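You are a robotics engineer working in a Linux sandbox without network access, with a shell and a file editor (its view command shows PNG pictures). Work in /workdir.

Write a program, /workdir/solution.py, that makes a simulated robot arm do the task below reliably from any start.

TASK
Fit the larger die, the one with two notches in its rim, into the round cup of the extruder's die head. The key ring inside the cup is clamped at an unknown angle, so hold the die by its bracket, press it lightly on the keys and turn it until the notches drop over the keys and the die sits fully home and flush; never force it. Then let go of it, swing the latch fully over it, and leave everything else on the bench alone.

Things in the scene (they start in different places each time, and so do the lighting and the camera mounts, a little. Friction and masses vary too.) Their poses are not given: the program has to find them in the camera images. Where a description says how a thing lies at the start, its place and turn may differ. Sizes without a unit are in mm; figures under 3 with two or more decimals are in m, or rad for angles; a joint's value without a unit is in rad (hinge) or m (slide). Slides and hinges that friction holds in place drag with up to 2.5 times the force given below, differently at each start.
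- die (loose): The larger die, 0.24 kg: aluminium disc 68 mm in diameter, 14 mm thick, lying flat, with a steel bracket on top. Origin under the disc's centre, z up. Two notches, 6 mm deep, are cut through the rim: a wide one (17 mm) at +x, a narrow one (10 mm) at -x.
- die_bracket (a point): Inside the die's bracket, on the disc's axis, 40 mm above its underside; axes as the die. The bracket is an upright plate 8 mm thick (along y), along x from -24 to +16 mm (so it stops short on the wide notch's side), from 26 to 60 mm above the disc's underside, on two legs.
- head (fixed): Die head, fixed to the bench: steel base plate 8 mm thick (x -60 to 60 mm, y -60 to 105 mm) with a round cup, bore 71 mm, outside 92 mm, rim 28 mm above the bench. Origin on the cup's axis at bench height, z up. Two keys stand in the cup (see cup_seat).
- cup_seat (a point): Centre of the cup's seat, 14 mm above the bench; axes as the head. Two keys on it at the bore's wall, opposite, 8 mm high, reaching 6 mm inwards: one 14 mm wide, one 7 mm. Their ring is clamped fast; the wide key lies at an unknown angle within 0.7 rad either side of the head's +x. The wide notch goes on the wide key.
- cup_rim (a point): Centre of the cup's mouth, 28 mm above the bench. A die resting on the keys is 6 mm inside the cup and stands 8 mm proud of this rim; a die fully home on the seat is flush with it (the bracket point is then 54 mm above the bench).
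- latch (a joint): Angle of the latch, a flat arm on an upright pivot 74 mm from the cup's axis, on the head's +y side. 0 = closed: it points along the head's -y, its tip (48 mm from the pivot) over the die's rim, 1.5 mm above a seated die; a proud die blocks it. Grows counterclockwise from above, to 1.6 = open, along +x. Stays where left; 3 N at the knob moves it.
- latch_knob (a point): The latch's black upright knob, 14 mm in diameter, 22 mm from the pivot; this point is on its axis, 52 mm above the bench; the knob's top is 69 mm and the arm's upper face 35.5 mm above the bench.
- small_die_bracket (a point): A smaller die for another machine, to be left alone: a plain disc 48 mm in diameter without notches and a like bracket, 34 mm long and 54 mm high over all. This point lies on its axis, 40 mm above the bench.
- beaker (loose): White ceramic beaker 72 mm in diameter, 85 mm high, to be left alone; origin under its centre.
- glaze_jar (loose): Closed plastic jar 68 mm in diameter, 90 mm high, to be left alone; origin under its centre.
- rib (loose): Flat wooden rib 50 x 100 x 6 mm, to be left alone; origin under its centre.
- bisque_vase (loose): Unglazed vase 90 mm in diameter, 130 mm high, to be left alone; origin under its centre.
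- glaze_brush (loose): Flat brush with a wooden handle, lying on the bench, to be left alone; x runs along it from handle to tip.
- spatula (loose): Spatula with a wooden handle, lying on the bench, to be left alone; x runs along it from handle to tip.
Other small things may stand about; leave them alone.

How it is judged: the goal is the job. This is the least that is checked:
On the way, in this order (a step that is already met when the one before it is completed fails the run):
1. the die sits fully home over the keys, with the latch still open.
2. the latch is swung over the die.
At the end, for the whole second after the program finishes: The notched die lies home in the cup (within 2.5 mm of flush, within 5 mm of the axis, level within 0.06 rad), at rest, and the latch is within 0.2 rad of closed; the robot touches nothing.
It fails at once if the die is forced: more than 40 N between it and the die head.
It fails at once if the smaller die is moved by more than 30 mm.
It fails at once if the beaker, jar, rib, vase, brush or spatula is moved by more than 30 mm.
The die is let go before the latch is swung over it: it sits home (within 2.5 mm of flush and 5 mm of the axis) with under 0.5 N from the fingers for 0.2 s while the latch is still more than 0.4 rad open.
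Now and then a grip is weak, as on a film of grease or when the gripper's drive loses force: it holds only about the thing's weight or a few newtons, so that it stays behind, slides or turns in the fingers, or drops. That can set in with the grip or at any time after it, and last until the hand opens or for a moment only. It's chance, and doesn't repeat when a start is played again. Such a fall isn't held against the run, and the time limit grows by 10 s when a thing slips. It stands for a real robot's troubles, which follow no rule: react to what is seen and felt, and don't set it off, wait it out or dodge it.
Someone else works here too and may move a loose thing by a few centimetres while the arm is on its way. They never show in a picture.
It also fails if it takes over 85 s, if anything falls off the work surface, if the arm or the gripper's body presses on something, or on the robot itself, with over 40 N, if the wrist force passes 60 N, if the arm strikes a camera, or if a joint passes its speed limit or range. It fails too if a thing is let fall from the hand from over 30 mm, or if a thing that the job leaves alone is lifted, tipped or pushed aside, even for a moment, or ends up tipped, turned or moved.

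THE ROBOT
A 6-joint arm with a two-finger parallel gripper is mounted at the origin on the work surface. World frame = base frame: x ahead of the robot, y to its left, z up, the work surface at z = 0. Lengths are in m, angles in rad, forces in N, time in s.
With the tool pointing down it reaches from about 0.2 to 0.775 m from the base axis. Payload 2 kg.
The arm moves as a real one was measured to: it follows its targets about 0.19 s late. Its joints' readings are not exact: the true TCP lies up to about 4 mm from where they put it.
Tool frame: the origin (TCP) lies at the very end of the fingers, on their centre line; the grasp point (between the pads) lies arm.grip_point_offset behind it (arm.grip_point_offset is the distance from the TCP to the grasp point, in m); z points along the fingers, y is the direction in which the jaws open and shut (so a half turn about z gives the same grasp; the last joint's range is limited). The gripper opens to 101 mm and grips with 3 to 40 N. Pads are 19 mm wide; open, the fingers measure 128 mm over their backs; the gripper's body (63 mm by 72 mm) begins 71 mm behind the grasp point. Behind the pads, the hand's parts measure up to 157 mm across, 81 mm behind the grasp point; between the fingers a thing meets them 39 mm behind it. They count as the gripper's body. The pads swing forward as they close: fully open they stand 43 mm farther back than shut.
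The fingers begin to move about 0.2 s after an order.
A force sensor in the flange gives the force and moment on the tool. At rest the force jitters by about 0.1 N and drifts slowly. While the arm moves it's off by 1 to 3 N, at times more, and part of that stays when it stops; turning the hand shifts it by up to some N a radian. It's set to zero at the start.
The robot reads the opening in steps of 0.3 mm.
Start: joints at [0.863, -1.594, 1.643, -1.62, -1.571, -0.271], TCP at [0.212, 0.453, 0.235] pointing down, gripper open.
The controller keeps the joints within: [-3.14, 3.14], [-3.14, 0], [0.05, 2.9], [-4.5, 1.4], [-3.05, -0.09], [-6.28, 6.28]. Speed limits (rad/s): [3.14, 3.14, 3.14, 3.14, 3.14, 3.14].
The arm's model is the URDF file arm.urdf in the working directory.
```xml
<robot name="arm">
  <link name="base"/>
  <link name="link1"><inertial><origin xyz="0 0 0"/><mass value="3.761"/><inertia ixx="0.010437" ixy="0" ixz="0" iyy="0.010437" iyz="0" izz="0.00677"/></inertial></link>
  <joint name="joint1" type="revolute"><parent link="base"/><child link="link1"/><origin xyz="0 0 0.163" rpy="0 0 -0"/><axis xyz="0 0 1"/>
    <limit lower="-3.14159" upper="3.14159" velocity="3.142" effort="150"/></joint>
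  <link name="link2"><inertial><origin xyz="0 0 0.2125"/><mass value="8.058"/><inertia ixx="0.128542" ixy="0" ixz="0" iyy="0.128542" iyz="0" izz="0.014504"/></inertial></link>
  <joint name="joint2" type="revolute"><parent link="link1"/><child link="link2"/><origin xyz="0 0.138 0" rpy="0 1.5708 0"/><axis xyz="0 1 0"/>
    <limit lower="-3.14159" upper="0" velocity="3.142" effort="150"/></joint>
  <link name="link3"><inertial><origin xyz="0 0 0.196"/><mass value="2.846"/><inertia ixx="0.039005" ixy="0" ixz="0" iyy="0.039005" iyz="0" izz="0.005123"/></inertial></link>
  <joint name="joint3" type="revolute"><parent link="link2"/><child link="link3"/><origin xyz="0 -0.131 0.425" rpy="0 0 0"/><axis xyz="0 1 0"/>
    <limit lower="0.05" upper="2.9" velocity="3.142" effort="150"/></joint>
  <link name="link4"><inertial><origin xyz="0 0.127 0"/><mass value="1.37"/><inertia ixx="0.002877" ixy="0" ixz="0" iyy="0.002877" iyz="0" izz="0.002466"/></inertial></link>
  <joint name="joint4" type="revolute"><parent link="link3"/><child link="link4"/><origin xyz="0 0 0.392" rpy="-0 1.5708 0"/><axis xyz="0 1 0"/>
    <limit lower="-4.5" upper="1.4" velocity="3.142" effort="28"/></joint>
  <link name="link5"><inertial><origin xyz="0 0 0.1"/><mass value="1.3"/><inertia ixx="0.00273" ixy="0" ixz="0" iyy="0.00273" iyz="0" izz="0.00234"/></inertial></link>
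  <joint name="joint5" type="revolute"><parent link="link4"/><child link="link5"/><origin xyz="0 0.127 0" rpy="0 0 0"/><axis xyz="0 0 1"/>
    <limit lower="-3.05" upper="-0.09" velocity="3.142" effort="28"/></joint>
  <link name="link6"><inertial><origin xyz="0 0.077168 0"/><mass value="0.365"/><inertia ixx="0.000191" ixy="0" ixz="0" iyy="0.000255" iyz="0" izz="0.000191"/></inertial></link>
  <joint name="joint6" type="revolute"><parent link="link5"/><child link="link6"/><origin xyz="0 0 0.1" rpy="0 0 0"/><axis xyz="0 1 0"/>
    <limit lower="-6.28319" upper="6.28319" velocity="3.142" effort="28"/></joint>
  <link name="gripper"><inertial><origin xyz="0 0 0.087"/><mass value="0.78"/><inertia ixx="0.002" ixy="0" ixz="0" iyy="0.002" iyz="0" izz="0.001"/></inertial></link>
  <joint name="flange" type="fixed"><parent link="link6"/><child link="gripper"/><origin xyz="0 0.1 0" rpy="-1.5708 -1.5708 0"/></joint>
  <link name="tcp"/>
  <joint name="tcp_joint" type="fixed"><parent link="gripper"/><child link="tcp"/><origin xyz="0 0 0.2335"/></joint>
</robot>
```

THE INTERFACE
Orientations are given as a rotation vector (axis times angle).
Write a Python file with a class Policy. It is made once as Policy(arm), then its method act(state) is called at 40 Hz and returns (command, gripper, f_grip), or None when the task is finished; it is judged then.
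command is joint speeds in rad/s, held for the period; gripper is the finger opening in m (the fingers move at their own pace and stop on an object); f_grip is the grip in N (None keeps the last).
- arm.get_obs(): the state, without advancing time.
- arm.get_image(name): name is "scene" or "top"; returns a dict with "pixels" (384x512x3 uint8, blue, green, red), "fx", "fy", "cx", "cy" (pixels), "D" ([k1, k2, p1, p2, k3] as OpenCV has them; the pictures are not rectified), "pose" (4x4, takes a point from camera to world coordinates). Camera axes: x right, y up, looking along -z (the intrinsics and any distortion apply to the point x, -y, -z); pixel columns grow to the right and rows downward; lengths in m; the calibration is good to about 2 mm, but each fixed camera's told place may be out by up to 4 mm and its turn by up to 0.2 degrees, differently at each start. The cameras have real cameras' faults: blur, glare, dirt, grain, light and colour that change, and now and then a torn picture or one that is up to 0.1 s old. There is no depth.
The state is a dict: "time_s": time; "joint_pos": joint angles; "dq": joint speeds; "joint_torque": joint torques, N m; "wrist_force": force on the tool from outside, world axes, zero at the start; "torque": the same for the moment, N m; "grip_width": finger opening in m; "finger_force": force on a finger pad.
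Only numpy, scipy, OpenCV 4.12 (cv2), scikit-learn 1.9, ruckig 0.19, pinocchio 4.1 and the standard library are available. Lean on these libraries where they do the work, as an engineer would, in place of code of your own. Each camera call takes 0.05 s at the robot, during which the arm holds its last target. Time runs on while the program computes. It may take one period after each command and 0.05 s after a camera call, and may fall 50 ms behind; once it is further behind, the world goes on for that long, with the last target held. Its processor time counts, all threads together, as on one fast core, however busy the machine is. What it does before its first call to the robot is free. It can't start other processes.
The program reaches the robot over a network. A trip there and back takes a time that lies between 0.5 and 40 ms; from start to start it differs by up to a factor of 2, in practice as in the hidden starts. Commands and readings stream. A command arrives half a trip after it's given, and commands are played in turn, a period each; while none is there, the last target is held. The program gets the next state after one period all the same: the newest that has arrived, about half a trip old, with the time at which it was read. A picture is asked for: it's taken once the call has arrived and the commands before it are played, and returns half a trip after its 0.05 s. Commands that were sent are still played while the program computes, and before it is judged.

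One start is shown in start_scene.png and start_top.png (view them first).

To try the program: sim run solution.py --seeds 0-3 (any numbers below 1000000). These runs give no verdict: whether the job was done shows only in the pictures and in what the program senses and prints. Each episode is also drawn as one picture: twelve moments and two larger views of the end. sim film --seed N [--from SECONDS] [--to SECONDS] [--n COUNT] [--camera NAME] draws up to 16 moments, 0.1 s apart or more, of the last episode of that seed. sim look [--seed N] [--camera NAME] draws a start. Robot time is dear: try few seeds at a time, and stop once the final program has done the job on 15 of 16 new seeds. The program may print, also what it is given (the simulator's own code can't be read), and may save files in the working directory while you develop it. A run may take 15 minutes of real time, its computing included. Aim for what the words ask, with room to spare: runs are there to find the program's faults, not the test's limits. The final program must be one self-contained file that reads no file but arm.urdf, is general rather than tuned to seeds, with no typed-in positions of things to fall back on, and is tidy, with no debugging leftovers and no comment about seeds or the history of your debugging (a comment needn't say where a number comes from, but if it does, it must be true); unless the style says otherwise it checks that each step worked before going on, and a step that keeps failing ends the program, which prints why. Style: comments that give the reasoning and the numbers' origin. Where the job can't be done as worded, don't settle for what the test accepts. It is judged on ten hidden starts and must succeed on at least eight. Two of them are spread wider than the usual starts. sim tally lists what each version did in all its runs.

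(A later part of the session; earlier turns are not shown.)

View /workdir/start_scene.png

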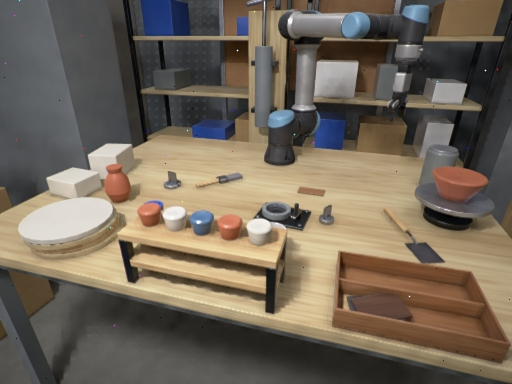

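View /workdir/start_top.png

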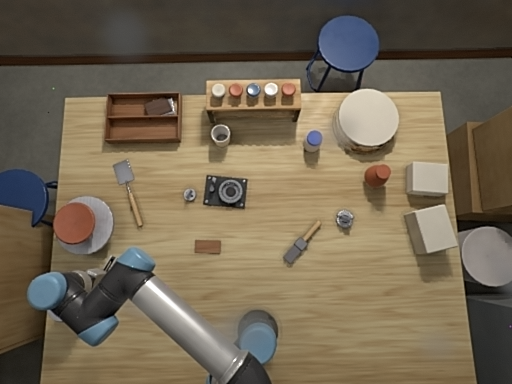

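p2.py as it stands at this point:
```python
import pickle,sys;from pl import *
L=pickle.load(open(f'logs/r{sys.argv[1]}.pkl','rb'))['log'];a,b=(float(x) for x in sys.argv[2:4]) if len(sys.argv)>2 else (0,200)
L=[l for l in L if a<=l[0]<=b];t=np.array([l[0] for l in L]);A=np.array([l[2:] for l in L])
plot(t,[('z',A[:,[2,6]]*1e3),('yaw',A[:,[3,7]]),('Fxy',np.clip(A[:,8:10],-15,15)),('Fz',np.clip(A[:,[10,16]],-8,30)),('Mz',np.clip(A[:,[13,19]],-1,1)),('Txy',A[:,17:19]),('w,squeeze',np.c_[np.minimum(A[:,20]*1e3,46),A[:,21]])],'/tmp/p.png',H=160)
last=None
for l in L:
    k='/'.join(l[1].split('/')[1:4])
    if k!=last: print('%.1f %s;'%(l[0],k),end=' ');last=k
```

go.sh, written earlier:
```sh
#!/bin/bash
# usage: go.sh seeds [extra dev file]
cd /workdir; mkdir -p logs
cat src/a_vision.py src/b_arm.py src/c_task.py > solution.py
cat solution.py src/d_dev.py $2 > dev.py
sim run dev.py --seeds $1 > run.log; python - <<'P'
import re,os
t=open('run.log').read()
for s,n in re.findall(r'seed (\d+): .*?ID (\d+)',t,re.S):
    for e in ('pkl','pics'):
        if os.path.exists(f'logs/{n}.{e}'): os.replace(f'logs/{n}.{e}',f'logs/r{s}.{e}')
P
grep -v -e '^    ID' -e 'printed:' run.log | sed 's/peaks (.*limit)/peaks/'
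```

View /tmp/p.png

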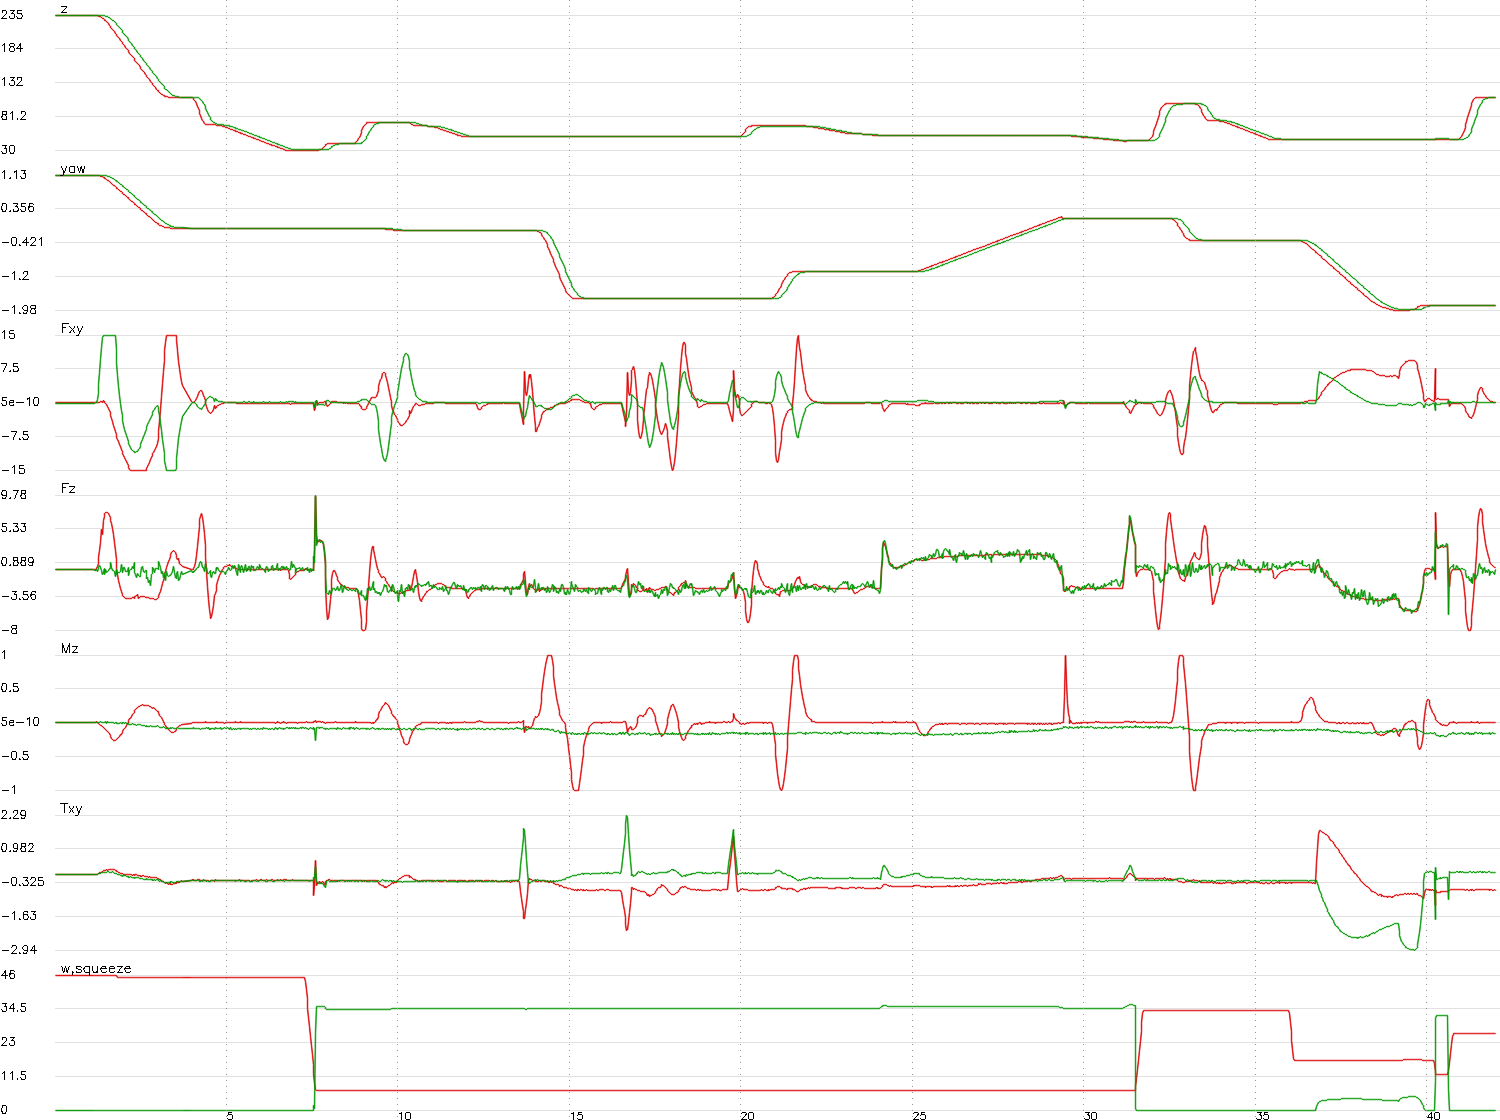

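View /workdir/pics/film_23_0.png

```bash
cd /workdir; time ./go.sh 1-4; python p2.py 0 27 32
```

View /tmp/p.png

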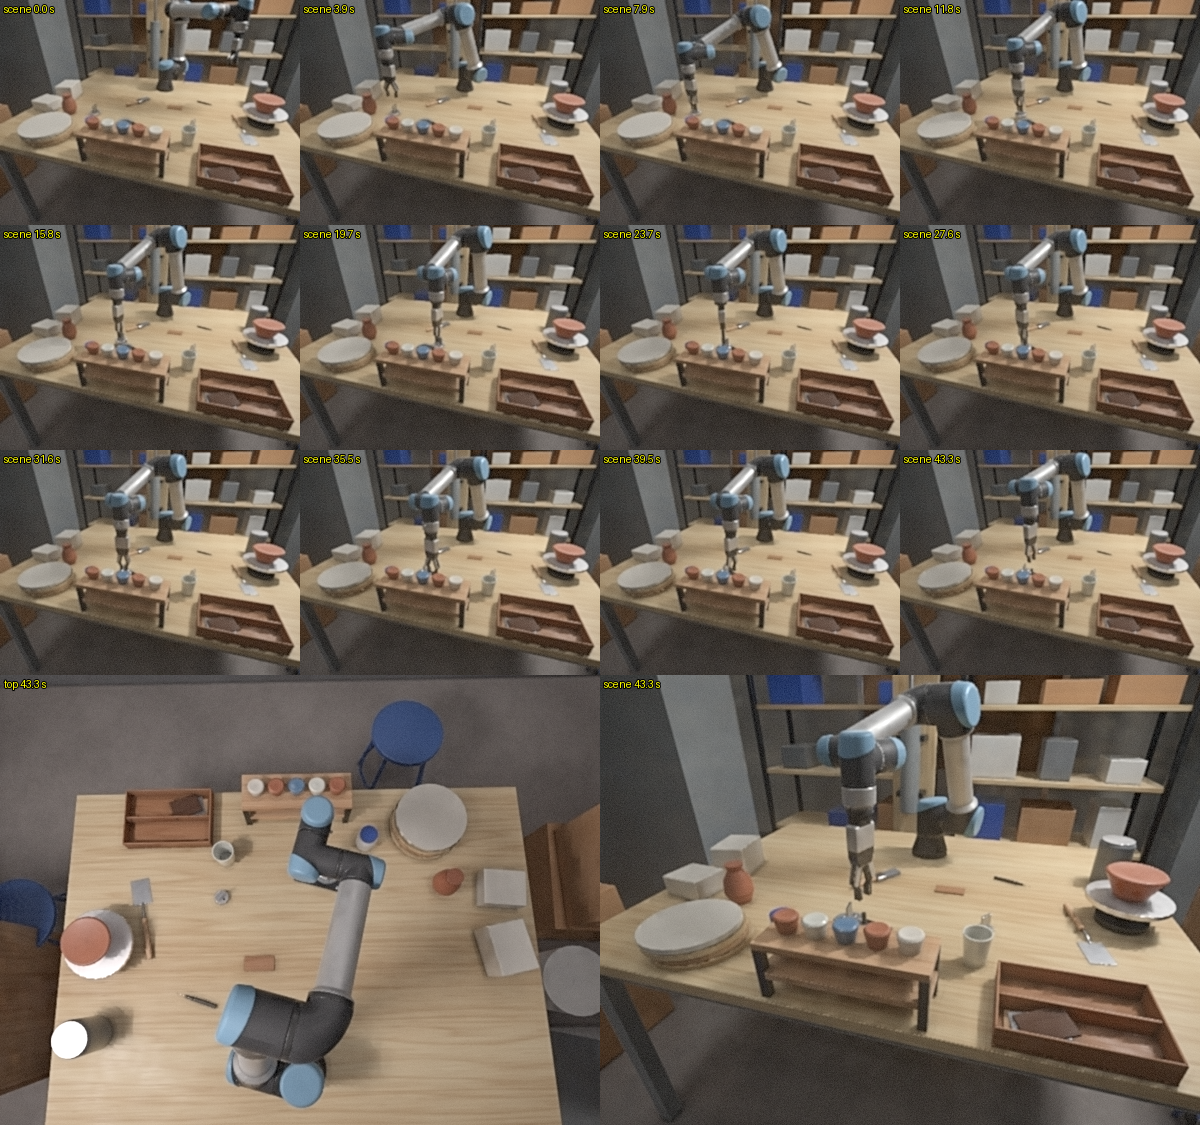

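```text
seed 1: ran (34.84 s, 0.73 s of it while the program computed)
  peaks: {'wrist_N': 24.23, 'joint_speed': 0.63}
      0.0 s  die at [ 0.57  -0.376  1.336], cup at [0.536 0.063], head turned 0.27, latch at 0.30
     20.9 s  cup felt [ 1.1 -7.1] mm from where it was seen; die's axis -7.8 mm off the tool's
     25.1 s  die set down 22.3 mm above the bench
     29.3 s  the die dropped 7.8 mm
     29.3 s  the die is home
     33.1 s  giving up: the fingers came down on the latch's knob
seed 2: ran (47.99 s, 0.81 s of it while the program computed)
  peaks: {'wrist_N': 10.3, 'joint_speed': 0.65}; upsets: ['die was moved 19 mm at 3.0 s']
      0.0 s  die at [ 0.532 -0.395  0.226], cup at [ 0.452 -0.127], head turned -0.25, latch at 1.40
      3.7 s  the die seems to have been moved
      6.5 s  die now at [ 0.549 -0.403  0.323]
     26.8 s  cup felt [-7.7  0.8] mm from where it was seen; die's axis -6.9 mm off the tool's
     31.1 s  die set down 22.1 mm above the bench
     36.2 s  the die dropped 7.8 mm
     36.2 s  the die is home
     46.7 s  done: the die is home and latched
seed 3: ran (49.25 s, 0.84 s of it while the program computed)
  peaks: {'wrist_N': 10.73, 'joint_speed': 0.63}; upsets: ['die was moved 25 mm at 2.0 s']
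      0.0 s  die at [0.596 0.224 1.327], cup at [ 0.473 -0.047], head turned 0.05, latch at 1.30
      2.8 s  the die seems to have been moved
      5.7 s  die now at [0.583 0.245 1.347]
     25.8 s  cup felt [-2.2  3.3] mm from where it was seen; die's axis 0.7 mm off the tool's
     30.1 s  die set down 22.1 mm above the bench
     37.6 s  the die dropped 7.9 mm
     37.6 s  the die is home
     47.9 s  done: the die is home and latched
seed 4: ran (44.76 s, 0.64 s of it while the program computed)
  peaks: {'wrist_N': 8.7, 'joint_speed': 0.63}
      0.0 s  die at [ 0.533 -0.38   4.244], cup at [0.504 0.106], head turned -0.26, latch at 1.24
     21.8 s  cup felt [2.2 1.9] mm from where it was seen; die's axis 2.3 mm off the tool's
     26.8 s  die set down 22.0 mm above the bench
     33.0 s  the die dropped 7.8 mm
     33.0 s  the die is home
     43.4 s  done: the die is home and latched
seed 1 drawn, picture: /workdir/pics/film_27_1.png
seed 2 drawn, picture: /workdir/pics/film_27_2.png
seed 3 drawn, picture: /workdir/pics/film_27_3.png
seed 4 drawn, picture: /workdir/pics/film_27_4.png
4 run
27.0 seat_die/search/turn; 29.4 seat_die/search/sink; 31.3 fingers/wait; 31.9 move; 

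real	1m14.053s
user	0m0.066s
sys	0m0.020s
```

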